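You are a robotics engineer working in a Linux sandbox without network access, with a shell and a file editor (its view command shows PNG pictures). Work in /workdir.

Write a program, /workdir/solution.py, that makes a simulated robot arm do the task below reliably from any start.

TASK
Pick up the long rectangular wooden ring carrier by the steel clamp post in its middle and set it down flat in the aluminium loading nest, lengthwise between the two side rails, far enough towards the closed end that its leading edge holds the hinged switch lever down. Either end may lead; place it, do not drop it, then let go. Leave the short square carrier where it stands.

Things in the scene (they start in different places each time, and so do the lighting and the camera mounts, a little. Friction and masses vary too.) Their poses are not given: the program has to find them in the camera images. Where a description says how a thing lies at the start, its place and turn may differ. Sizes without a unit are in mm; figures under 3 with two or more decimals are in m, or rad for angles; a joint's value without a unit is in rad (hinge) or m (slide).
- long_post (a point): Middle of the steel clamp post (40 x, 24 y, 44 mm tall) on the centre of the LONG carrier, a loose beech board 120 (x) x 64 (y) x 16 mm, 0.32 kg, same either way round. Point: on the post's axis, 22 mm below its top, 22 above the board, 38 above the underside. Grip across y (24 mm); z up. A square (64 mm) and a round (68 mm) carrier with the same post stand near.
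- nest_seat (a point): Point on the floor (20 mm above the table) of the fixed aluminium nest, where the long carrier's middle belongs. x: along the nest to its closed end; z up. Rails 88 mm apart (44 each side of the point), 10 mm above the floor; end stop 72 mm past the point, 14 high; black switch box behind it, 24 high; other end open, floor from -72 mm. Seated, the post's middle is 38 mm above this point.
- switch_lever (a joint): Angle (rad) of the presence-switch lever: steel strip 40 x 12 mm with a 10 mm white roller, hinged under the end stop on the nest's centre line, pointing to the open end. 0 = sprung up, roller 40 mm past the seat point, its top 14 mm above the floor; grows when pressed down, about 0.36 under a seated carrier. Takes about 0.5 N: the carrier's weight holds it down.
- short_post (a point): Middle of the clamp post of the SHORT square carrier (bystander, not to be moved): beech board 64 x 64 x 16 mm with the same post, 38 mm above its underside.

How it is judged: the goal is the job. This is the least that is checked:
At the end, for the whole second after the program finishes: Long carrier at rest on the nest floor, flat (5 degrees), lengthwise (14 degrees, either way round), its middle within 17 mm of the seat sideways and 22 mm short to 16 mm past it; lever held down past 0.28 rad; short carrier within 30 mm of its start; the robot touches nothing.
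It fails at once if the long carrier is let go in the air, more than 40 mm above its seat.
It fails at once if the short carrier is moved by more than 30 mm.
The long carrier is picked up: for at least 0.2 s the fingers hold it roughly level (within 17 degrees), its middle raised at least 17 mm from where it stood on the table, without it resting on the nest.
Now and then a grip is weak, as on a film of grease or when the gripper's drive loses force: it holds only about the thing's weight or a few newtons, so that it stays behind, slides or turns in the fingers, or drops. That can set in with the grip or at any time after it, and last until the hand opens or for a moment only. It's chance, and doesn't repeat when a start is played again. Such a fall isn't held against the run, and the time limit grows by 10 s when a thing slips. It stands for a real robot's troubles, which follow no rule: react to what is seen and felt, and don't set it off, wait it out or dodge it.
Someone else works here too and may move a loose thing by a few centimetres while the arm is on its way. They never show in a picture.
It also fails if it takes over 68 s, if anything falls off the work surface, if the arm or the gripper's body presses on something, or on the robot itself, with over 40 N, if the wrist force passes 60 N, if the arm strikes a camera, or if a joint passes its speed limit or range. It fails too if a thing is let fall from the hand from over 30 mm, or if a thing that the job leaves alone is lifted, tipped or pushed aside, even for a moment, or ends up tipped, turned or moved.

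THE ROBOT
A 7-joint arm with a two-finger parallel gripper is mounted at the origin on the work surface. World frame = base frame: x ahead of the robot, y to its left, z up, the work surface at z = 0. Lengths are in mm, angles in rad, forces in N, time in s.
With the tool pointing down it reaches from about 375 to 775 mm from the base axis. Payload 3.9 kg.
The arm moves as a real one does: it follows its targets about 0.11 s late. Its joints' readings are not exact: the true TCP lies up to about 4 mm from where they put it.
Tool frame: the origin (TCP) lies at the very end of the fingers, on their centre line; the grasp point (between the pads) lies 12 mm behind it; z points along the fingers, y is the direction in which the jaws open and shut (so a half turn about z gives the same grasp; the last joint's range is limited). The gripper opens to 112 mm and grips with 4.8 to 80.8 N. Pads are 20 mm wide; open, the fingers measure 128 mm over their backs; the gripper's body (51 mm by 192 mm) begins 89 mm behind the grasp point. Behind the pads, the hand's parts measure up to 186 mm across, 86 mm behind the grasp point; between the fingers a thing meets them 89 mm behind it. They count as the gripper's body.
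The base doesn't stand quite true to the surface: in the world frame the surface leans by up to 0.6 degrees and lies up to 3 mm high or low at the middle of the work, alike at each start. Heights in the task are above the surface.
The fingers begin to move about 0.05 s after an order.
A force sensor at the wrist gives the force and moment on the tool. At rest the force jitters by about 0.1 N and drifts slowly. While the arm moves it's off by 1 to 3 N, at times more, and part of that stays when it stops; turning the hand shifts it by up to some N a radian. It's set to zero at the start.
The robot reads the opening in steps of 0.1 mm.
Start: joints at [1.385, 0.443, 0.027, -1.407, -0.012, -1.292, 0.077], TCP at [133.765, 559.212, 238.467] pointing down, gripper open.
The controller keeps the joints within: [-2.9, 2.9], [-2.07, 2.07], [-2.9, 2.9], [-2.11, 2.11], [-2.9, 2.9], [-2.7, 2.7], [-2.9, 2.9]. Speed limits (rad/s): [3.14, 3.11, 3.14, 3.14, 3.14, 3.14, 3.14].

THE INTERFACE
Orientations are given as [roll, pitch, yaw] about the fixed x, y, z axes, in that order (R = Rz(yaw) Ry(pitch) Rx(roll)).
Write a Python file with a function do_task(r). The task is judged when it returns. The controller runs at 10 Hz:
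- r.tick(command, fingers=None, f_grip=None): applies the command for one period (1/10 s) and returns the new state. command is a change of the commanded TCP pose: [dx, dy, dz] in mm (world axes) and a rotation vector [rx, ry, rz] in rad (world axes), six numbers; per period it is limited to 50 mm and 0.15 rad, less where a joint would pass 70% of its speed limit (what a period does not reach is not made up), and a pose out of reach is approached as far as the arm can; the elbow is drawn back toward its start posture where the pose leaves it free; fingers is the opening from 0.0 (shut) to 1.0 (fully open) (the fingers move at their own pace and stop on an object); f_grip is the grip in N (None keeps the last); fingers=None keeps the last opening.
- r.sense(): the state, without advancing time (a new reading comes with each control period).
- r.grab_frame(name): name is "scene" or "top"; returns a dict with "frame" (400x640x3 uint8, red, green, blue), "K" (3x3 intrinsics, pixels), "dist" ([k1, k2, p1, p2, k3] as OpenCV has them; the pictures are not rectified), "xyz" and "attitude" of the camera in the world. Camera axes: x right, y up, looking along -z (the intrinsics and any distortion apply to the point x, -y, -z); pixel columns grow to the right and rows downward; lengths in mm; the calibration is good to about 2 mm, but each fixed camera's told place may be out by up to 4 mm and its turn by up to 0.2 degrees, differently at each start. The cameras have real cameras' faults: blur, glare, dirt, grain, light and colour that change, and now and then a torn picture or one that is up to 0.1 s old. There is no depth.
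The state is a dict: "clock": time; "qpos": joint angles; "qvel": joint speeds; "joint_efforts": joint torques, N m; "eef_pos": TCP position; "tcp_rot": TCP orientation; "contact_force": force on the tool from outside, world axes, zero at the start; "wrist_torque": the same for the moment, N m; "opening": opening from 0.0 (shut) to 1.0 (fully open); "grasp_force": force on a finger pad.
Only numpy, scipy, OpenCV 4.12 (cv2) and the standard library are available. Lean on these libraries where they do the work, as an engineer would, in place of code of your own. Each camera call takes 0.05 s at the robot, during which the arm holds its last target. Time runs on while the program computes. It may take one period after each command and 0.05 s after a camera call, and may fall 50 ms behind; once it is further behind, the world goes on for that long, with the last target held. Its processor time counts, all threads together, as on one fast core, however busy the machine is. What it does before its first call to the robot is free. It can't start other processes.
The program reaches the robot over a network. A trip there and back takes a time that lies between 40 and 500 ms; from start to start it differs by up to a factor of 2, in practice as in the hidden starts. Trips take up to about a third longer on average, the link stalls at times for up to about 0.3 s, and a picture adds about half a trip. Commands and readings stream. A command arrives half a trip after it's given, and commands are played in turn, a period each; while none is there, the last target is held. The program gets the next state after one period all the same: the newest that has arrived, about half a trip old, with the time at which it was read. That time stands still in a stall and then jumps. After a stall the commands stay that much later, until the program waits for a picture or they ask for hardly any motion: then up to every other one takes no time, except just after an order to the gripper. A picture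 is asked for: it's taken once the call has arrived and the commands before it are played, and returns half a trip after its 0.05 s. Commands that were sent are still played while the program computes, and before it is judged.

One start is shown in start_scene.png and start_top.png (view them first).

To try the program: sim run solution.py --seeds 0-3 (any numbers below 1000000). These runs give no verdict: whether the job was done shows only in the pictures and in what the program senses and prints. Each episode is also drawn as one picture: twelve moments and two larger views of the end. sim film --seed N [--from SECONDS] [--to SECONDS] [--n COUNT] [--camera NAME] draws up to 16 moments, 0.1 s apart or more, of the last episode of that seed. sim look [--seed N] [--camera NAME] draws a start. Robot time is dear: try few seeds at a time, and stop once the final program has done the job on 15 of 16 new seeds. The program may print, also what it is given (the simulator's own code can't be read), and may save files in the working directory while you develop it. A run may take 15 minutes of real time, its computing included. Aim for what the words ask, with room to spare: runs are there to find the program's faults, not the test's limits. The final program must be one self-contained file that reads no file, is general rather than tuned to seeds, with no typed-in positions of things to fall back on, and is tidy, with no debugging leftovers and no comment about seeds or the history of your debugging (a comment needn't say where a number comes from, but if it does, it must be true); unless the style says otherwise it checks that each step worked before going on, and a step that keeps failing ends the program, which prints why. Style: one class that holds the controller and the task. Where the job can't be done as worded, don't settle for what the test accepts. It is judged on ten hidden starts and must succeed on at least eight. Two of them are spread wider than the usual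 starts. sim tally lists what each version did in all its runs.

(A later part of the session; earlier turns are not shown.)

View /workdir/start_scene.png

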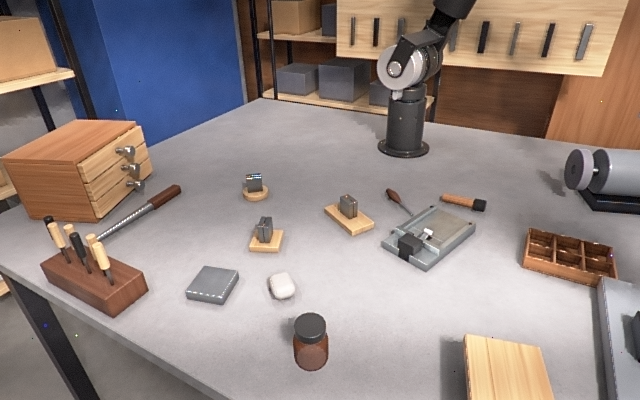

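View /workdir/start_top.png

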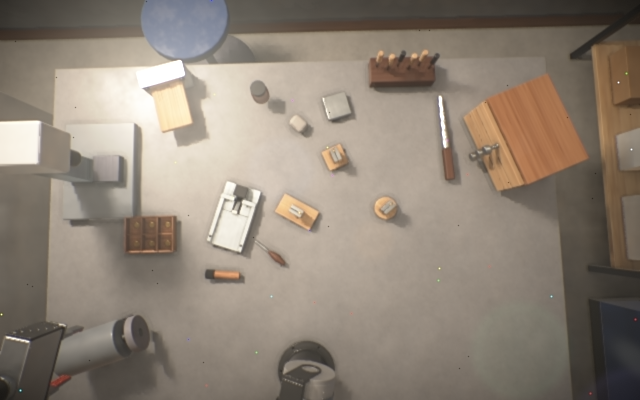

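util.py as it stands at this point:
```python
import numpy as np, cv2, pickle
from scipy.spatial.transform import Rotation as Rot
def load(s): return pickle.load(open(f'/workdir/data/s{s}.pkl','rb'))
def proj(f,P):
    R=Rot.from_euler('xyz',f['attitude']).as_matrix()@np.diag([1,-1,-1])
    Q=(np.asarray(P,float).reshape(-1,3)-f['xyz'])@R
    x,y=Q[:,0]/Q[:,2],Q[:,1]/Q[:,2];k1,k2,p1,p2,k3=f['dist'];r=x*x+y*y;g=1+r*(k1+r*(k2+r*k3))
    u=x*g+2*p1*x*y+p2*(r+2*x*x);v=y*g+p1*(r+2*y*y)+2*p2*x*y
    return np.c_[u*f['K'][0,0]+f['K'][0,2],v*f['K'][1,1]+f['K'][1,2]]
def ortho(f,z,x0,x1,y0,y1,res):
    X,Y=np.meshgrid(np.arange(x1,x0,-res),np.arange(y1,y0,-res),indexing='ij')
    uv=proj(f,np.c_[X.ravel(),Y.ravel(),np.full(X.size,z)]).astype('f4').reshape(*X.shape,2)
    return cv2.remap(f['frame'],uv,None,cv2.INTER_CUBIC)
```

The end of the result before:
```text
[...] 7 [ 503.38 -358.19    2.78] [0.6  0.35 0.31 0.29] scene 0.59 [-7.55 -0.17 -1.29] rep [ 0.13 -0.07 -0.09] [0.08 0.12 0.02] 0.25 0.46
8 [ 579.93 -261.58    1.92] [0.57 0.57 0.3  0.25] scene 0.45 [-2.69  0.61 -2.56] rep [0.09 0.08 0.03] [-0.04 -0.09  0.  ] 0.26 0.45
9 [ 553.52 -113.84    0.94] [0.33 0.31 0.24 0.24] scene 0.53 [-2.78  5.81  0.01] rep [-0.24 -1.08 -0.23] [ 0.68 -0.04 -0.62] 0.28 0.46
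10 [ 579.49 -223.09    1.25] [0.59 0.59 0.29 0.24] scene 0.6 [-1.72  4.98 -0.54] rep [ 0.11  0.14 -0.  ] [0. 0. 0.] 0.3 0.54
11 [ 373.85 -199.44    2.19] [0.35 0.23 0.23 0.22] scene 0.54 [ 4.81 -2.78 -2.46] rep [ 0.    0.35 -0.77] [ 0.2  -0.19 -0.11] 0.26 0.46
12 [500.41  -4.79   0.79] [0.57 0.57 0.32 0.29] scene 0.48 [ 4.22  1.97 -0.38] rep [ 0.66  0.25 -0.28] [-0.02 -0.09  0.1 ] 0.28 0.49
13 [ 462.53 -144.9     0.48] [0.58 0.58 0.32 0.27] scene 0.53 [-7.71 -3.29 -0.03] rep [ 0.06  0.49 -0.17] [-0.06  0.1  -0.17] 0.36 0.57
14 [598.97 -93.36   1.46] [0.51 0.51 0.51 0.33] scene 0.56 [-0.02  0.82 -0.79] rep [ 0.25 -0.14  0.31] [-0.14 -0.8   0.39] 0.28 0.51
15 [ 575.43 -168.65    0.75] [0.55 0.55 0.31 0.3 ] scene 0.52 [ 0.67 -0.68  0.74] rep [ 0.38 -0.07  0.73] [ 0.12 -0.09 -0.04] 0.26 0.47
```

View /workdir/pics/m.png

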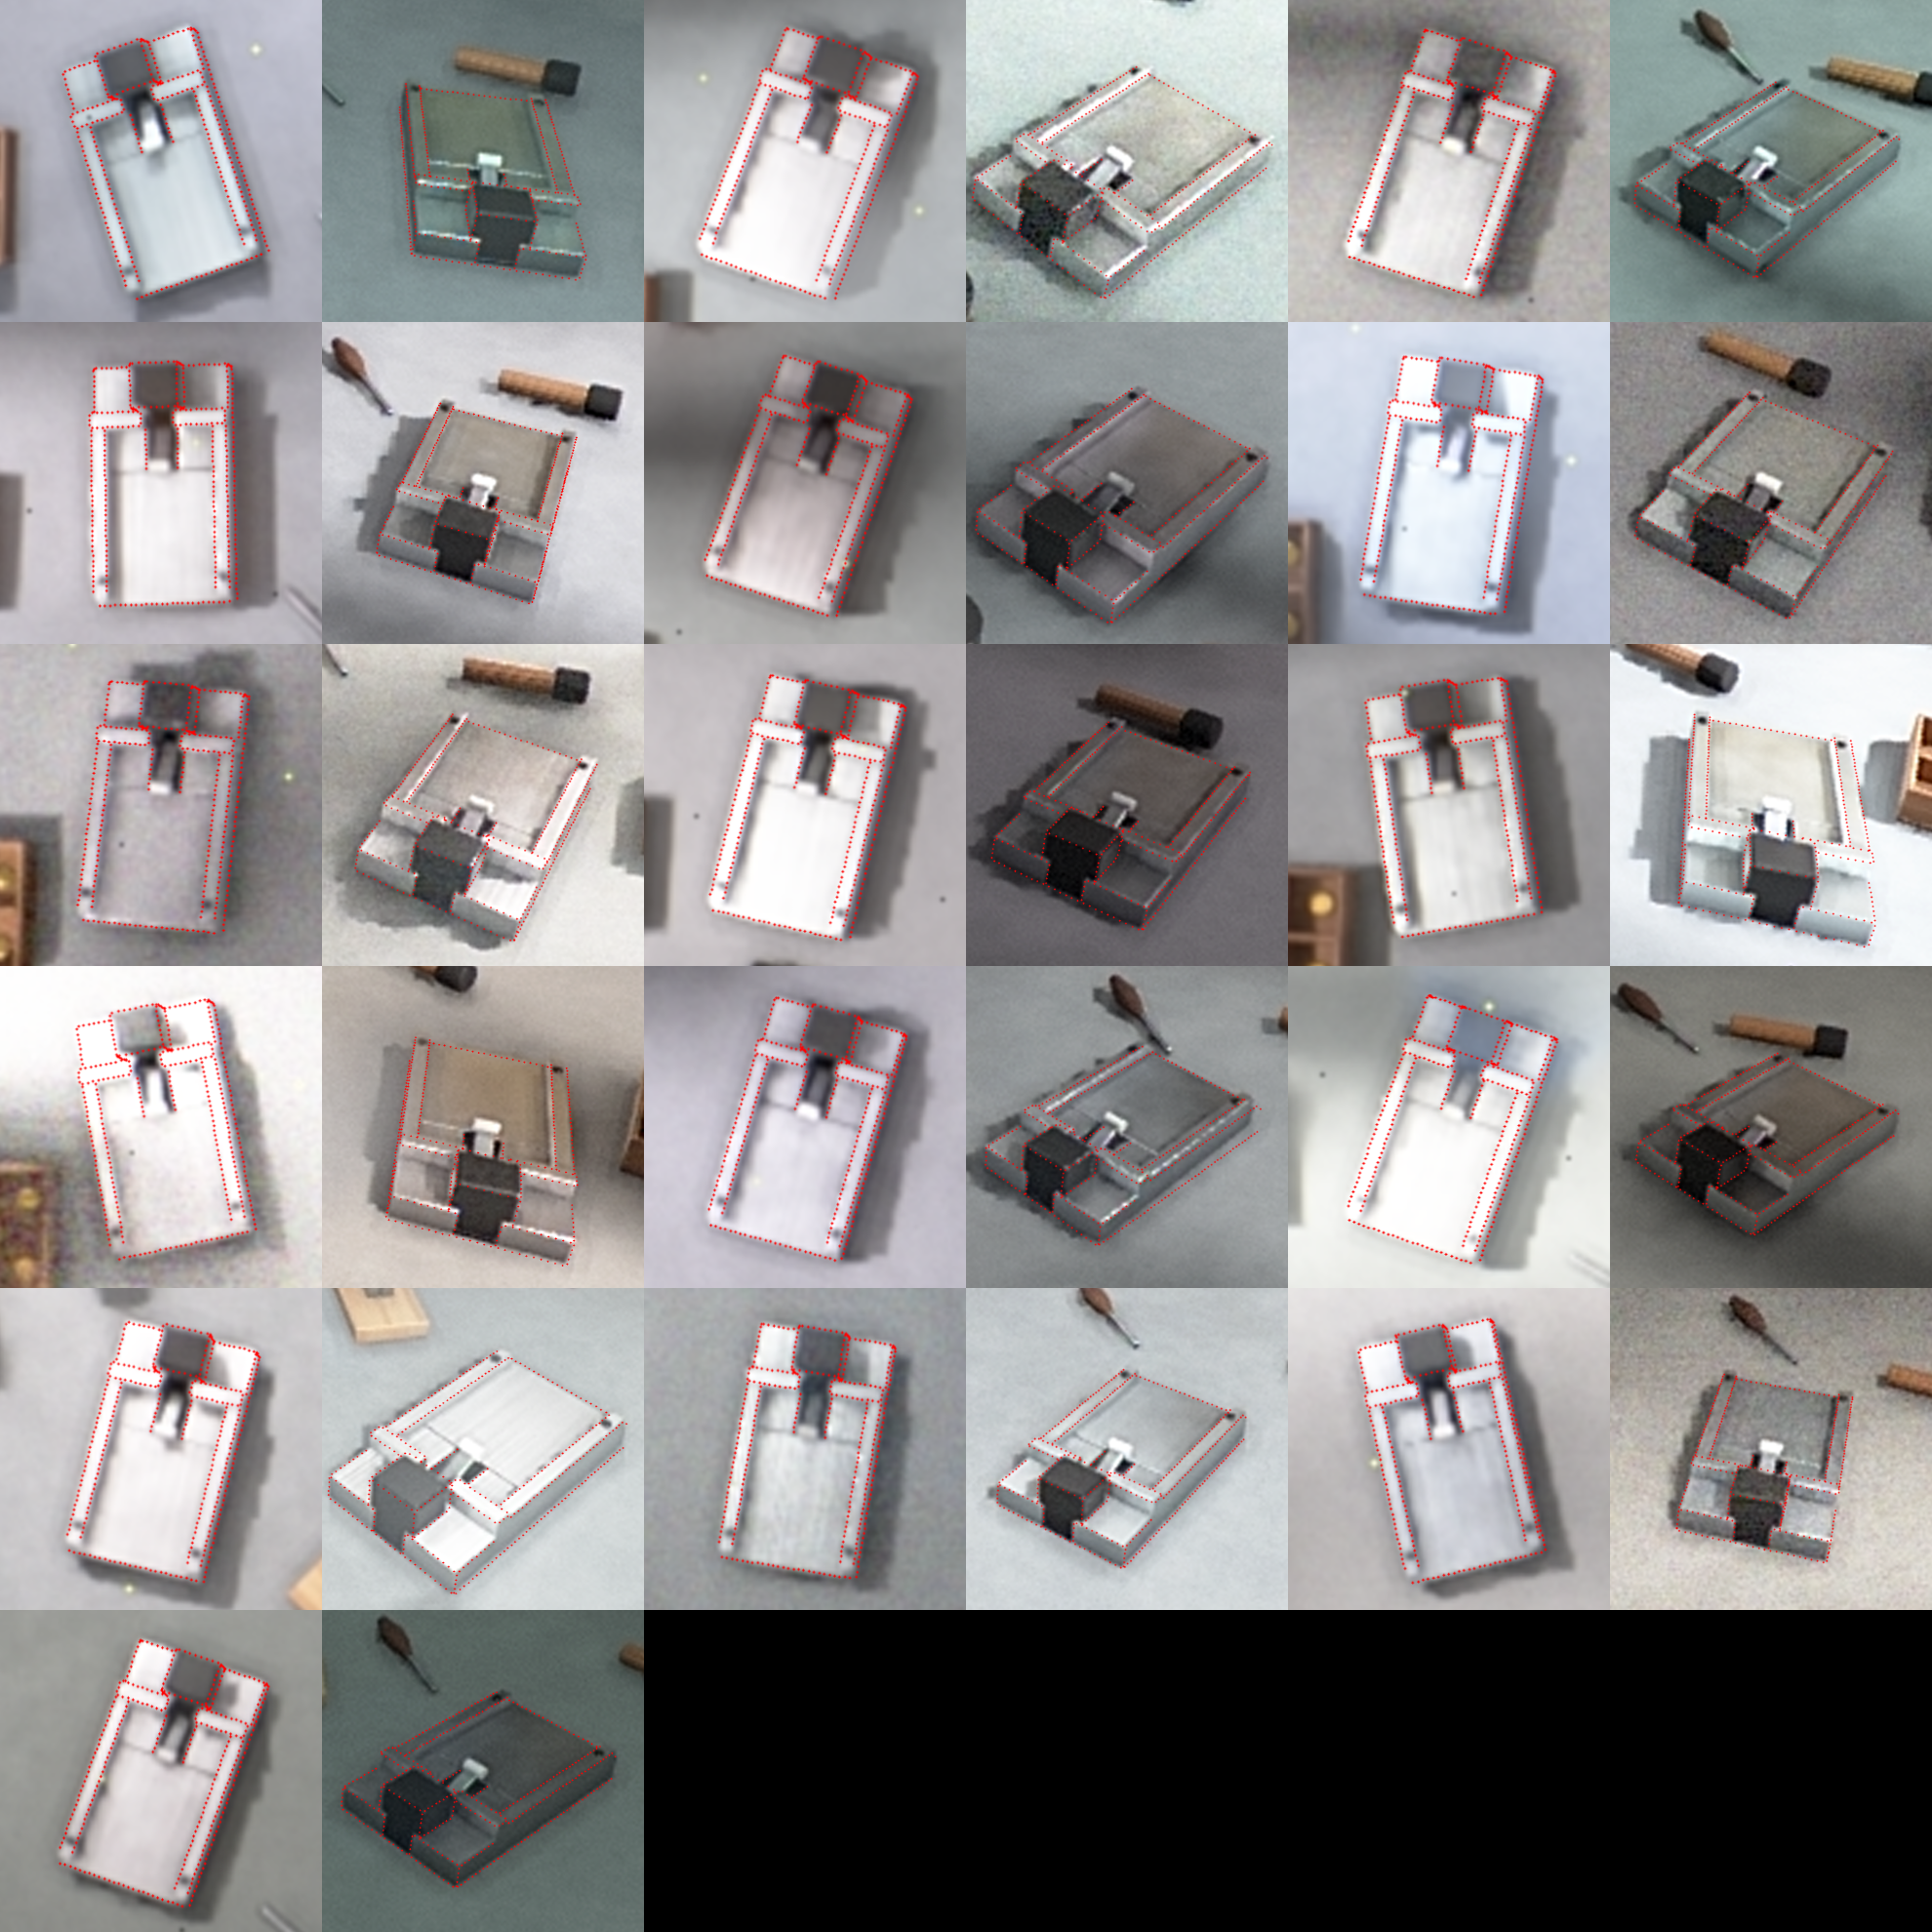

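```bash
cd /workdir; cat > rec.txt <<'E'

import pickle as _pk
class _Rec:
    def __init__(s,r): s.r=r; s.log=[]; s.frames=[]
    def tick(s,c,fingers=None,f_grip=None):
        st=s.r.tick(c,fingers=fingers,f_grip=f_grip); s.log.append((np.array(c),fingers,f_grip,st)); return st
    def sense(s): return s.r.sense()
    def grab_frame(s,n):
        f=s.r.grab_frame(n); s.frames.append((n,f,s.r.sense())); return f
_do=do_task
def do_task(r):
    q=_Rec(r)
    try: _do(q)
    finally:
        k=int(q.frames[0][1]['frame'].sum())%100000; print('REC',k,r.sense()['clock'])
        _pk.dump((q.log,q.frames),open('/workdir/data/rec_%d.pkl'%k,'wb'))
E
cat > go.sh <<'E'
#!/bin/bash
cat $1 rec.txt > dev.py; sim run dev.py --seeds $2 | tee run.log
python3 - <<'F'
import re,os
for m in re.finditer(r'seed (\d+):.*?REC (\d+)',open('run.log').read(),re.S): os.rename('data/rec_%s.pkl'%m[2],'data/r%s.pkl'%m[1])
F
E
chmod +x go.sh; cat vis.py > probe.py; cat >> probe.py <<'E'

def do_task(r):
    np.set_printoptions(precision=2,suppress=True,linewidth=200)
    T=make_view([r.grab_frame('top')]);S=make_view([r.grab_frame('scene')])
    N,_=refine([T],NEST,search(T,NEST,np.array([550.,0,0]),420,np.arange(-1,1,.09),4)[0])
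    C,_=refine([T],CARRIER,search(T,CARRIER,np.array([550.,0,0]),420,np.arange(0,3.14,.09),4)[0])
    print(N,C)
    Z=np.zeros(6)
    def wait(n,**k):
        for i in range(n): s=r.tick(Z,**k)
        return s
    def pol(p): return np.array([np.hypot(p[0],p[1]),np.arctan2(p[1],p[0]),p[2]])
    def move(p,yaw,v=30):
        s=r.sense();p0=s['eef_pos'];a,b=pol(p0),pol(p)
        rv=(Rotation.from_euler('xyz',[np.pi,0,yaw])*Rotation.from_euler('xyz',s['tcp_rot']).inv()).as_rotvec()
        n=int(max(np.linalg.norm(p-p0)/v,np.linalg.norm(rv)/.08)*1.5)+3;u=np.linspace(0,1,n+1);u=u*u*(3-2*u);last=p0
        for i in range(n):
            q=a+(b-a)*u[i+1];q=np.array([q[0]*np.cos(q[1]),q[0]*np.sin(q[1]),q[2]]);r.tick(np.r_[q-last,rv*(u[i+1]-u[i])]);last=q
        s=wait(8);print(s['clock'],'err',s['eef_pos']-p,s['tcp_rot'],s['contact_force'],s['qpos'],s['opening'],s['grasp_force'])
    def shots(): r.grab_frame('top');r.grab_frame('scene')
    az=np.arctan2(C[1],C[0]);y=az+wrap(C[5]-az,np.pi)
    r.tick(Z,fingers=.58,f_grip=30)
    move(np.r_[C[:2],200],y);move(np.r_[C[:2],85],y);shots()
    move(np.r_[C[:2],28],y,8);shots();wait(12,fingers=0)
    move(np.r_[C[:2],105],y,10);shots()
    y=wrap(N[5],np.pi)
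    move(np.r_[N[:2],105],y,20);shots();move(np.r_[N[:2],70],y,10);shots();move(np.r_[N[:2],53],y,10)
    f0=r.sense()['contact_force']
    for i in range(20):
        r.tick(np.r_[0,0,-1,0,0,0]);s=wait(5);print(s['eef_pos'],s['contact_force']-f0,s['wrist_torque'])
        if s['contact_force'][2]-f0[2]>18:break
    r.tick(np.r_[0,0,1,0,0,0]);shots();wait(10,fingers=.5);move(np.r_[N[:2],120],y,15);shots()
E
./go.sh probe.py 2; ls pics
```

```text
seed 2: ran (32.74 s, 0.25 s of it while the program computed)
  peaks (forces smoothed over 0.04 s; joint_speed as a share of its limit): {'wrist_N': 35.19, 'joint_speed': 0.18}; upsets: ['long was moved 19 mm at 6.0 s']
  printed:
    [490.33 195.12   0.     0.     0.    -0.29] [677.51 -71.37   0.     0.     0.     0.34]
    6.1333 err [-0.02  0.1  -2.07] [-3.14  0.    0.34] [-1.57 -1.08 -0.1 ] [-0.04  0.71 -0.02 -1.07  0.01 -1.36 -0.39] 0.5797502230151651 0.0
    7.7417 err [ 0.22 -0.09  2.69] [ 3.14 -0.    0.34] [-1.68 -1.16 -0.05] [-0.06  0.78  0.02 -1.24 -0.02 -1.12 -0.37] 0.5797502230151651 0.0
    10.6417 err [-0.03 -0.03  0.07] [ 3.14 -0.    0.34] [-1.44 -1.22 -0.1 ] [-0.08  0.84  0.05 -1.28 -0.05 -1.01 -0.36] 0.5797502230151651 0.0
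    14.7417 err [ 0.18 -0.1   0.16] [ 3.14 -0.    0.34] [-1.39 -1.03 -3.02] [-0.09  0.76  0.08 -1.23 -0.06 -1.16 -0.35] 0.2127743086529884 29.908164739608765
    18.9667 err [-1.09  1.45 -0.66] [-3.14  0.   -0.29] [-2.65 -0.55 -3.12] [ 0.51  0.5  -0.08 -1.71  0.05 -0.93  0.7 ] 0.2127743086529884 29.90853488445282
    21.3667 err [-0.22 -0.04 -0.64] [ 3.14  0.   -0.29] [-2.85 -0.86 -3.06] [ 0.49  0.55 -0.06 -1.75  0.04 -0.85  0.71] 0.2127743086529884 29.90828275680542
    23.3667 err [0.89 0.69 1.99] [-3.14 -0.   -0.29] [-5.23  0.49  7.09] [ 0.49  0.57 -0.05 -1.76  0.04 -0.81  0.71] 0.2127743086529884 30.005194544792175
    [491.02 195.89  54.38] [-0.68 -0.1  -0.2 ] [-0.01  0.24 -0.07]
    [490.98 196.    53.27] [-0.43 -0.03 -0.3 ] [-0.05  0.23 -0.07]
    [490.86 196.02  52.27] [-0.57 -0.05  0.35] [-0.04  0.3  -0.05]
    [491.   196.1   52.14] [-2.13  0.02  6.88] [-0.19  0.71 -0.09]
    [491.02 196.19  51.97] [-3.93  0.28 17.41] [-0.29  1.22 -0.14]
    [491.1  196.26  51.84] [-6.61  0.63 25.34] [-0.18  1.86 -0.07]
    30.5917 err [-0.24 -0.23  0.01] [ 3.14  0.   -0.29] [-2.7  -0.85 -0.07] [ 0.48  0.47 -0.04 -1.71  0.02 -0.96  0.72] 0.4996610169491525 0.0
    REC 68515 31.3417
seed 2 drawn, picture: /workdir/pics/film_17_2.png
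1 run
film_17_2.png
look_1.png
m.png
m2.png
```

View /workdir/pics/film_17_2.png

```bash
cd /workdir; cat > shots.py <<'E'
from util import *
import sys
log,fr=pickle.load(open(f'data/r{sys.argv[1]}.pkl','rb'))
A=[]
for n,f,s in fr[2:]:
    u,v=proj(f,np.r_[s['eef_pos'][:2],min(s['eef_pos'][2],70)])[0]
    h=120 if n=='top' else 170
    A.append(cv2.resize(cv2.getRectSubPix(f['frame'],(h,h),(u,v)),(450,450),interpolation=cv2.INTER_CUBIC))
A+=[A[0]*0]*(-len(A)%4)
cv2.imwrite('pics/m.png',np.vstack([np.hstack(A[i:i+4]) for i in range(0,len(A),4)])[...,::-1])
E
python3 shots.py 2; python3 - <<'E'
import pickle,numpy as np
np.set_printoptions(precision=1,suppress=True,linewidth=200)
log,fr=pickle.load(open('/workdir/data/r2.pkl','rb'))
for c,f,g,s in log[40:200]: print(round(s['clock'],2),c[:3],f,s['eef_pos'],s['contact_force'],round(s['opening']*112,1),round(s['grasp_force'],1),round(abs(s['qvel']).max(),3))
E
```

View /workdir/pics/m.png

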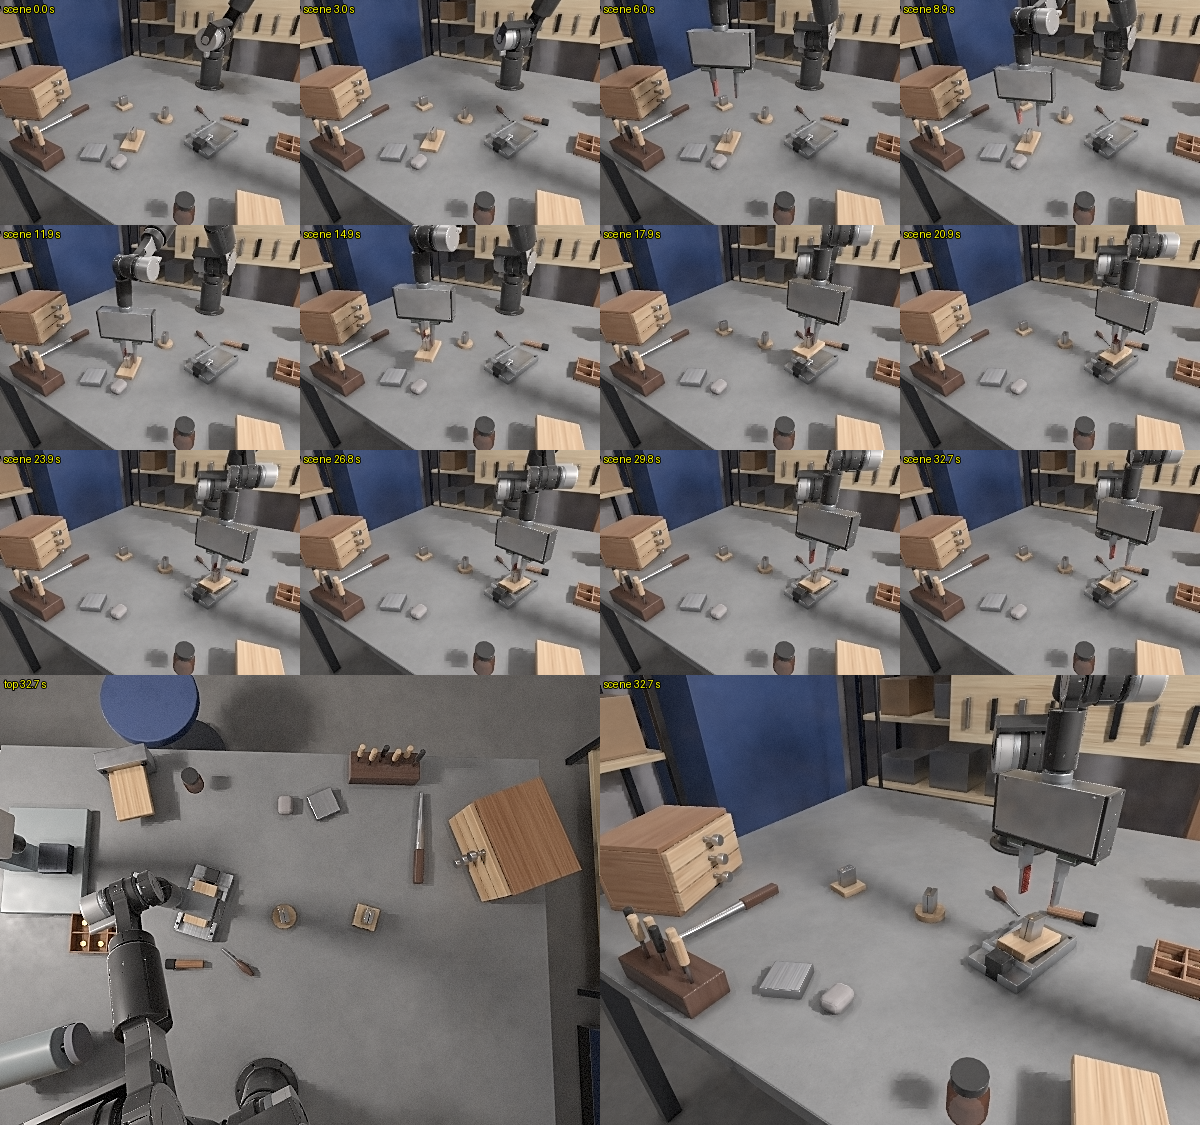

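```text
4.93 [  0.6 -12.3  -0.5] None [673.4  -4.9 203.2] [-2.  -1.3 -0.5] 64.9 0.0 0.287
5.03 [ 0.3 -9.8 -0.4] None [675.1 -21.4 202.5] [-2.  -1.3 -0.9] 64.9 0.0 0.256
5.14 [ 0.1 -7.2 -0.3] None [676.3 -36.3 201.8] [-2.  -1.9 -0.2] 64.9 0.0 0.22
5.22 [ 0.  -4.4 -0.2] None [676.9 -46.3 201.4] [-1.3 -1.4 -0.6] 64.9 0.0 0.193
5.33 [ 0.  -1.5 -0.1] None [677.3 -57.2 200.9] [-1.5 -1.3 -0.5] 64.9 0.0 0.154
5.44 [0. 0. 0.] None [677.5 -65.1 200.6] [-1.8 -1.2  0.2] 64.9 0.0 0.113
5.53 [0. 0. 0.] None [677.5 -69.2 200.4] [-2.1 -1.3  0.2] 64.9 0.0 0.076
5.63 [0. 0. 0.] None [677.7 -71.1 200.1] [-1.7 -1.3  0.1] 64.9 0.0 0.06
5.73 [0. 0. 0.] None [678.2 -71.2 199.8] [-1.4 -1.3  0.2] 64.9 0.0 0.06
5.83 [0. 0. 0.] None [678.6 -71.  199.4] [-1.5 -1.   0.3] 64.9 0.0 0.057
5.93 [0. 0. 0.] None [678.9 -71.1 199.1] [-1.5 -1.4  0.4] 64.9 0.0 0.053
6.03 [0. 0. 0.] None [678.1 -71.2 197.9] [-1.7 -0.8  0.1] 64.9 0.0 0.052
6.13 [0. 0. 0.] None [677.5 -71.3 197.9] [-1.6 -1.1 -0.1] 64.9 0.0 0.05
6.24 [ 0.  -0.  -4.9] None [677.3 -71.4 199.1] [-1.6 -1.2  0.1] 64.9 0.0 0.046
6.33 [  0.   -0.  -12.8] None [677.2 -71.3 199.8] [-1.3 -1.2 -0.1] 64.9 0.0 0.046
6.43 [  0.   -0.  -18.1] None [676.9 -71.4 199.9] [-1.5 -1.2  0.5] 64.9 0.0 0.046
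6.54 [  0.   -0.  -20.7] None [677.5 -71.5 195.9] [-0.7 -1.5  0.6] 64.9 0.0 0.215
6.63 [  0.   -0.  -20.7] None [678.2 -71.5 188.6] [-2.2 -1.7  1.1] 64.9 0.0 0.331
6.73 [  0.   -0.  -18.1] None [678.6 -71.6 173.6] [-0.2 -0.8  0. ] 64.9 0.0 0.412
6.83 [  0.   -0.  -12.8] None [678.6 -71.5 153.6] [-0.6 -1.2  0.5] 64.9 0.0 0.438
6.93 [ 0.  -0.  -4.9] None [678.5 -71.5 132.8] [-1.2 -1.1  0.7] 64.9 0.0 0.406
7.03 [0. 0. 0.] None [678.3 -71.5 114.2] [-1.5 -0.6 -0.5] 64.9 0.0 0.324
7.13 [0. 0. 0.] None [678.1 -71.5 100.1] [-0.5 -1.1 -0.5] 64.9 0.0 0.197
7.23 [0. 0. 0.] None [677.9 -71.4  91.9] [-1.7 -1.2 -0.4] 64.9 0.0 0.068
7.33 [0. 0. 0.] None [677.9 -71.5  89.4] [-1.8 -1.  -0.2] 64.9 0.0 0.026
7.43 [0. 0. 0.] None [678.1 -71.5  89. ] [-1.6 -1.2  0.2] 64.9 0.0 0.026
7.53 [0. 0. 0.] None [678.  -71.6  88.5] [-1.5 -1.2  0.2] 64.9 0.0 0.026
7.63 [0. 0. 0.] None [677.8 -71.5  88. ] [-1.6 -1.2  0. ] 64.9 0.0 0.024
7.74 [0. 0. 0.] None [677.7 -71.5  87.7] [-1.7 -1.2 -0. ] 64.9 0.0 0.024
8.54 [ 0.   0.  -0.9] None [677.4 -71.5  86.8] [-1.6 -1.1  0.1] 64.9 0.0 0.001
8.65 [ 0.   0.  -2.4] None [677.4 -71.5  86.8] [-1.5 -1.1  0. ] 64.9 0.0 0.001
8.74 [ 0.   0.  -3.7] None [677.4 -71.5  86.8] [-1.5 -1.2 -0. ] 64.9 0.0 0.001
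8.84 [ 0.   0.  -4.7] None [677.7 -71.5  86.2] [-1.7 -1.3  0.3] 64.9 0.0 0.033
8.94 [ 0.   0.  -5.5] None [678.1 -71.4  85.2] [-1.6 -1.1  0. ] 64.9 0.0 0.057
9.04 [ 0.  0. -6.] None [678.4 -71.5  82.4] [-1.6 -1.3  0.6] 64.9 0.0 0.078
9.14 [ 0.   0.  -6.3] None [678.1 -71.5  77.1] [-1.1 -1.7  0. ] 64.9 0.0 0.093
9.24 [ 0.   0.  -6.3] None [677.8 -71.4  71. ] [-1.3 -0.9 -0.3] 64.9 0.0 0.098
9.35 [ 0.  0. -6.] None [677.7 -71.5  64.3] [-1.  -0.9  0.7] 64.9 0.0 0.109
9.45 [ 0.   0.  -5.5] None [677.6 -71.4  57.9] [-1.3 -1.1  0.2] 64.9 0.0 0.11
9.55 [ 0.   0.  -4.7] None [677.6 -71.4  51.6] [-1.2 -1.3 -0.3] 64.9 0.0 0.106
9.63 [ 0.   0.  -3.7] None [677.6 -71.4  46.5] [-1.5 -1.7 -0.2] 64.9 0.0 0.102
9.74 [ 0.   0.  -2.4] None [677.6 -71.3  40.6] [-1.1 -1.3 -0.3] 64.9 0.0 0.088
9.84 [ 0.   0.  -0.9] None [677.6 -71.4  35.8] [-1.5 -1.2 -0.1] 64.9 0.0 0.071
9.94 [0. 0. 0.] None [677.6 -71.4  32.1] [-1.7 -1.6 -0.4] 64.9 0.0 0.051
10.04 [0. 0. 0.] None [677.6 -71.4  29.7] [-1.6 -1.   0.1] 64.9 0.0 0.028
10.14 [0. 0. 0.] None [677.6 -71.3  28.7] [-1.5 -1.2 -0.3] 64.9 0.0 0.01
10.24 [0. 0. 0.] None [677.7 -71.4  28.6] [-1.5 -1.3  0.1] 64.9 0.0 0.01
10.34 [0. 0. 0.] None [677.6 -71.4  28.4] [-1.5 -1.2  0. ] 64.9 0.0 0.01
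10.44 [0. 0. 0.] None [677.5 -71.4  28.3] [-1.4 -1.2 -0. ] 64.9 0.0 0.01
10.54 [0. 0. 0.] None [677.5 -71.4  28.2] [-1.5 -1.2 -0.2] 64.9 0.0 0.009
10.64 [0. 0. 0.] None [677.5 -71.4  28.1] [-1.4 -1.2 -0.1] 64.9 0.0 0.009
11.44 [0. 0. 0.] 0 [677.3 -71.4  27.8] [-1.4 -1.4 -0.1] 64.9 0.0 0.0
11.54 [0. 0. 0.] 0 [677.3 -71.4  27.7] [-1.4 -1.3 -0. ] 64.9 0.0 0.001
11.65 [0. 0. 0.] 0 [677.3 -71.4  27.7] [-1.5 -1.4  0.1] 61.5 0.0 0.001
11.74 [0. 0. 0.] 0 [677.4 -71.3  27.7] [-1.5 -1.3  0.1] 51.4 0.0 0.019
11.84 [0. 0. 0.] 0 [677.5 -71.   27.7] [-1.3 -1.2 -0. ] 39.1 0.0 0.009
11.94 [0. 0. 0.] 0 [677.5 -71.9  27.6] [-0.7 -2.7  1.3] 26.6 0.5 0.008
12.03 [0. 0. 0.] 0 [677.3 -71.8  27.6] [-1.  -1.8 -0.6] 23.8 29.9 0.01
12.14 [0. 0. 0.] 0 [677.2 -71.3  27.6] [-1.3 -1.4 -2.4] 23.8 29.9 0.008
12.24 [0. 0. 0.] 0 [677.2 -70.9  27.7] [-1.3 -1.2 -3.2] 23.8 29.9 0.019
12.34 [0. 0. 0.] 0 [677.3 -71.2  28. ] [-1.3 -1.3 -3. ] 23.8 29.9 0.005
12.45 [0. 0. 0.] 0 [677.5 -71.2  28.3] [-1.3 -1.3 -3. ] 23.8 29.9 0.005
12.54 [0. 0. 0.] 0 [677.6 -71.3  28.5] [-1.4 -1.3 -3. ] 23.8 29.9 0.005
12.64 [-0.  -0.   1.1] None [677.7 -71.3  28.6] [-1.5 -1.4 -2.9] 23.8 29.9 0.005
12.74 [-0.  -0.   3.1] None [677.8 -71.3  28.7] [-1.4 -1.3 -3. ] 23.8 29.9 0.005
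12.84 [-0.  -0.   4.8] None [677.9 -71.3  28.8] [-1.3 -1.1 -3.1] 23.8 29.9 0.006
12.94 [-0.  -0.   6.1] None [678.2 -71.4  29.7] [-1.6 -1.3 -3.1] 23.8 29.9 0.023
13.04 [-0.  -0.   7.1] None [677.7 -71.3  32. ] [-1.4 -1.1 -3.2] 23.8 29.9 0.093
13.14 [-0.  -0.   7.8] None [675.6 -71.2  35.8] [-1.8 -1.1 -3.3] 23.8 29.9 0.116
13.24 [-0.  -0.   8.1] None [675.7 -71.2  42.1] [-1.4 -1.  -3.5] 23.8 29.9 0.121
13.35 [-0.  -0.   8.1] None [676.8 -71.3  50.6] [-1.3 -1.1 -3.9] 23.8 29.9 0.145
13.44 [-0.  -0.   7.8] None [677.2 -71.3  58.2] [-1.6 -1.  -3.5] 23.8 29.9 0.155
13.54 [-0.  -0.   7.1] None [677.4 -71.3  66.4] [-1.8 -0.9 -3.2] 23.8 29.9 0.158
13.64 [-0.  -0.   6.1] None [677.5 -71.5  74.7] [-1.1 -1.5 -2.7] 23.8 29.9 0.154
13.74 [-0.  -0.   4.8] None [677.6 -71.5  82.5] [-1.7 -1.9 -3.7] 23.8 29.9 0.145
13.84 [-0.  -0.   3.1] None [677.7 -71.4  89.7] [-1.4 -1.7 -3. ] 23.8 29.9 0.131
13.93 [-0.  -0.   1.1] None [677.7 -71.4  95.4] [-1.2 -1.1 -2.9] 23.8 29.9 0.11
14.04 [0. 0. 0.] None [677.7 -71.5 100.7] [-1.7 -1.3 -2.8] 23.8 29.9 0.078
14.15 [0. 0. 0.] None [677.7 -71.5 104. ] [-1.2 -1.2 -2.6] 23.8 29.9 0.039
14.24 [0. 0. 0.] None [677.7 -71.5 105.1] [-1.5 -1.1 -3. ] 23.8 29.9 0.015
14.34 [0. 0. 0.] None [677.6 -71.5 105.2] [-1.4 -1.  -3.2] 23.8 29.9 0.004
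14.44 [0. 0. 0.] None [677.6 -71.5 105.2] [-1.4 -1.1 -3.1] 23.8 29.9 0.004
14.54 [0. 0. 0.] None [677.6 -71.5 105.2] [-1.5 -1.1 -3.1] 23.8 29.9 0.004
14.63 [0. 0. 0.] None [677.7 -71.4 105.2] [-1.4 -1.1 -3. ] 23.8 29.9 0.003
14.74 [0. 0. 0.] None [677.7 -71.5 105.2] [-1.4 -1.  -3. ] 23.8 29.9 0.003
15.56 [-0.5  1.4 -0. ] None [678.  -71.5 105.9] [-1.5 -1.1 -2.9] 23.8 29.9 0.0
15.66 [-1.4  4.  -0. ] None [678.  -71.5 105.9] [-1.5 -1.  -3. ] 23.8 29.9 0.001
15.76 [-2.3  6.4 -0. ] None [678.  -71.5 105.9] [-1.4 -0.9 -2.8] 23.8 29.9 0.026
15.85 [-3.2  8.5 -0. ] None [678.  -71.5 106.4] [-0.8 -0.9 -2.4] 23.8 29.9 0.083
15.96 [-4.  10.3 -0. ] None [675.4 -69.  106.3] [-1.1 -2.3 -2.5] 23.8 29.9 0.16
16.05 [-4.9 11.9 -0. ] None [673.6 -62.2 105.7] [-1.3 -1.8 -2.8] 23.8 29.9 0.223
16.17 [-5.8 13.2 -0. ] None [669.8 -51.  105.4] [-2.  -1.5 -3.4] 23.8 29.9 0.294
16.26 [-6.7 14.2 -0. ] None [666.  -41.1 105.4] [-1.6 -1.5 -3.3] 23.8 29.9 0.345
16.36 [-7.5 14.9 -0. ] None [661.1 -28.9 105.4] [-0.8 -1.7 -2.4] 23.8 29.9 0.395
16.45 [-8.3 15.4 -0. ] None [655.8 -16.8 105.4] [-1.7 -1.6 -3.6] 23.8 29.9 0.435
16.56 [-9.  15.6 -0. ] None [648.7  -1.5 105.4] [-1.6 -2.6 -3.1] 23.8 29.9 0.476
16.66 [-9.7 15.6 -0. ] None [641.2  13.4 105.3] [-1.5 -1.5 -3.7] 23.8 29.9 0.507
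16.76 [-10.3  15.4  -0. ] None [632.9  28.8 105.3] [-2.9 -2.1 -2.4] 23.8 29.9 0.533
16.85 [-10.7  14.9  -0. ] None [624.7  43.1 105.3] [-1.6 -1.8 -2.9] 23.8 29.9 0.551
16.96 [-11.   14.3  -0. ] None [614.2  60.  105.3] [-1.3 -0.7 -3. ] 23.8 29.9 0.564
17.06 [-11.1  13.6  -0. ] None [603.9  75.4 105.2] [-1.3 -0.3 -2.6] 23.8 29.9 0.572
17.17 [-11.1  12.7  -0. ] None [593.2  90.5 105.3] [-3.4 -1.4 -2.8] 23.8 29.9 0.516
17.26 [-10.9  11.7  -0. ] None [584.1 102.3 105.2] [-1.7 -0.8 -3. ] 23.8 29.9 0.554
17.36 [-10.5  10.7  -0. ] None [573.  115.9 105.1] [-2.3  0.2 -3.2] 23.8 29.9 0.556
17.46 [-10.    9.6  -0. ] None [561.9 128.9 105.1] [-2.5 -1.2 -4.2] 23.8 29.9 0.542
17.56 [-9.2  8.4 -0. ] None [550.9 140.8 105.1] [-1.8 -0.4 -2.7] 23.8 29.9 0.518
17.66 [-8.3  7.2 -0. ] None [540.3 151.7 105.1] [-3.3 -1.4 -2.9] 23.8 29.9 0.489
17.76 [-7.2  6.  -0. ] None [530.2 161.5 105.1] [-3.2 -1.7 -4.3] 23.8 29.9 0.454
17.86 [-5.9  4.7 -0. ] None [520.8 170.1 105.1] [-3.2 -0.3 -2.2] 23.8 29.9 0.412
17.97 [-4.4  3.4 -0. ] None [511.7 178.1 105.1] [-3.2 -0.8 -3.1] 23.8 29.9 0.359
18.06 [-2.8  2.1 -0. ] None [505.  183.7 105.1] [-2.6 -1.1 -2.6] 23.8 29.9 0.307
18.16 [-1.   0.7 -0. ] None [498.9 188.7 105. ] [-2.3 -1.  -3.1] 23.8 29.9 0.245
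18.26 [0. 0. 0.] None [494.4 192.1 104.8] [-2.4 -0.6 -2.6] 23.8 29.9 0.175
18.35 [0. 0. 0.] None [491.6 194.2 104.6] [-2.5 -0.9 -3. ] 23.8 29.9 0.106
18.46 [0. 0. 0.] None [490.2 194.8 104.5] [-2.8 -0.6 -2.9] 23.8 29.9 0.04
18.56 [0. 0. 0.] None [490.  194.7 104.5] [-2.7 -0.9 -3.1] 23.8 29.9 0.016
18.66 [0. 0. 0.] None [489.8 194.6 104.5] [-2.7 -0.9 -3. ] 23.8 29.9 0.01
18.76 [0. 0. 0.] None [489.3 195.7 104.4] [-2.7 -0.8 -3. ] 23.8 29.9 0.039
18.86 [0. 0. 0.] None [489.  196.9 104.3] [-2.6 -0.5 -3. ] 23.8 29.9 0.035
18.97 [0. 0. 0.] None [489.2 196.6 104.3] [-2.6 -0.5 -3.1] 23.8 29.9 0.028
19.86 [ 0.   0.  -1.5] None [490.  195.1 104.4] [-2.8 -0.8 -3.1] 23.8 29.9 0.001
19.96 [ 0.   0.  -3.9] None [490.  195.1 104.4] [-2.7 -0.7 -3.1] 23.8 29.9 0.001
20.06 [ 0.1  0.  -5.5] None [490.1 195.1 104.4] [-2.8 -1.  -2.8] 23.8 29.9 0.024
20.16 [ 0.1  0.  -6.3] None [490.3 195.5 103.6] [-2.8 -0.8 -2.8] 23.8 29.9 0.06
20.26 [ 0.1  0.  -6.3] None [491.  195.8 102.2] [-2.6 -0.7 -2.2] 23.8 29.9 0.108
20.36 [ 0.1  0.  -5.5] None [491.4 195.9  97.6] [-2.7 -1.2 -2.7] 23.8 29.9 0.134
20.45 [ 0.   0.  -3.9] None [490.9 195.7  90.6] [-2.7 -1.  -2.6] 23.8 29.9 0.143
20.56 [ 0.   0.  -1.5] None [490.4 195.3  82.4] [-2.6 -0.8 -3.2] 23.8 29.9 0.134
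20.66 [0. 0. 0.] None [490.2 195.2  76.1] [-2.5 -0.5 -2.9] 23.8 29.9 0.108
20.75 [0. 0. 0.] None [490.1 195.1  72.1] [-2.7 -0.5 -3.2] 23.8 29.9 0.064
20.86 [0. 0. 0.] None [490.2 195.1  70.1] [-2.8 -1.2 -3.4] 23.8 29.9 0.02
20.96 [0. 0. 0.] None [490.3 195.1  69.8] [-2.6 -1.1 -2.9] 23.8 29.9 0.009
21.06 [0. 0. 0.] None [490.3 195.2  69.7] [-2.7 -0.8 -2.9] 23.8 29.9 0.009
21.15 [0. 0. 0.] None [490.2 195.1  69.6] [-2.8 -1.  -3.1] 23.8 29.9 0.009
21.26 [0. 0. 0.] None [490.2 195.1  69.5] [-2.8 -0.8 -3. ] 23.8 29.9 0.009
21.37 [0. 0. 0.] None [490.1 195.1  69.4] [-2.9 -0.9 -3.1] 23.8 29.9 0.008
22.18 [ 0.   0.  -1.7] None [490.  195.   69.1] [-2.6 -0.9 -2.9] 23.8 29.9 0.001
22.27 [ 0.1  0.  -4. ] None [490.  195.   69.1] [-2.8 -1.  -2.8] 23.8 29.9 0.001
22.36 [ 0.1  0.  -4.8] None [490.1 195.1  69.1] [-2.7 -1.  -2.8] 23.8 29.9 0.03
22.47 [ 0.1  0.  -4. ] None [490.6 195.4  68.4] [-2.8 -1.3 -3. ] 23.8 29.9 0.07
22.57 [ 0.   0.  -1.7] None [491.6 196.   67.2] [-2.6 -1.2 -2.6] 23.8 29.9 0.107
22.67 [0. 0. 0.] None [491.8 196.   63.1] [-2.8 -1.1 -2.9] 23.8 29.9 0.092
22.77 [0. 0. 0.] None [491.4 195.6  58.4] [-5.2 -0.4  5.3] 23.8 30.0 0.059
22.87 [0. 0. 0.] None [491.5 195.7  55.9] [-4.6  0.2  5.5] 23.8 30.0 0.025
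22.96 [0. 0. 0.] None [491.3 195.7  55.2] [-4.8  0.1  5.4] 23.8 30.0 0.021
23.07 [0. 0. 0.] None [491.3 195.8  55.2] [-5.4  0.6  6.7] 23.8 30.0 0.009
23.17 [0. 0. 0.] None [491.3 195.8  55.1] [-5.2  0.1  6.6] 23.8 30.0 0.005
23.27 [0. 0. 0.] None [491.2 195.8  55. ] [-5.1  0.3  6.7] 23.8 30.0 0.005
23.37 [0. 0. 0.] None [491.2 195.8  55. ] [-5.2  0.5  7.1] 23.8 30.0 0.005
23.46 [ 0  0 -1] None [491.2 195.8  54.9] [-5.1  0.4  6.5] 23.8 30.0 0.004
23.57 [0. 0. 0.] None [491.2 195.8  54.9] [-5.2  0.3  7. ] 23.8 30.0 0.004
23.68 [0. 0. 0.] None [491.1 195.8  54.8] [-5.5  0.6  6.9] 23.8 30.0 0.01
23.77 [0. 0. 0.] None [491.  195.9  54.5] [-5.7  0.5  6.4] 23.8 30.0 0.018
23.87 [0. 0. 0.] None [491.  195.9  54.5] [-5.8  0.2  7. ] 23.8 30.0 0.003
23.97 [0. 0. 0.] None [491.  195.9  54.4] [-5.9  0.4  6.9] 23.8 30.0 0.013
24.07 [ 0  0 -1] None [491.1 195.9  54.4] [-6.   0.4  7. ] 23.8 30.0 0.004
24.18 [0. 0. 0.] None [491.1 195.9  54.4] [-6.1  0.4  7.4] 23.8 30.0 0.003
24.24 [0. 0. 0.] None [491.1 195.9  54.4] [-5.9  0.4  7. ] 23.8 30.0 0.004
24.38 [0. 0. 0.] None [491.1 195.9  53.7] [-5.7  0.4  6.3] 23.8 30.0 0.011
24.48 [0. 0. 0.] None [491.  196.   53.3] [-5.6  0.5  6.6] 23.8 30.0 0.006
```

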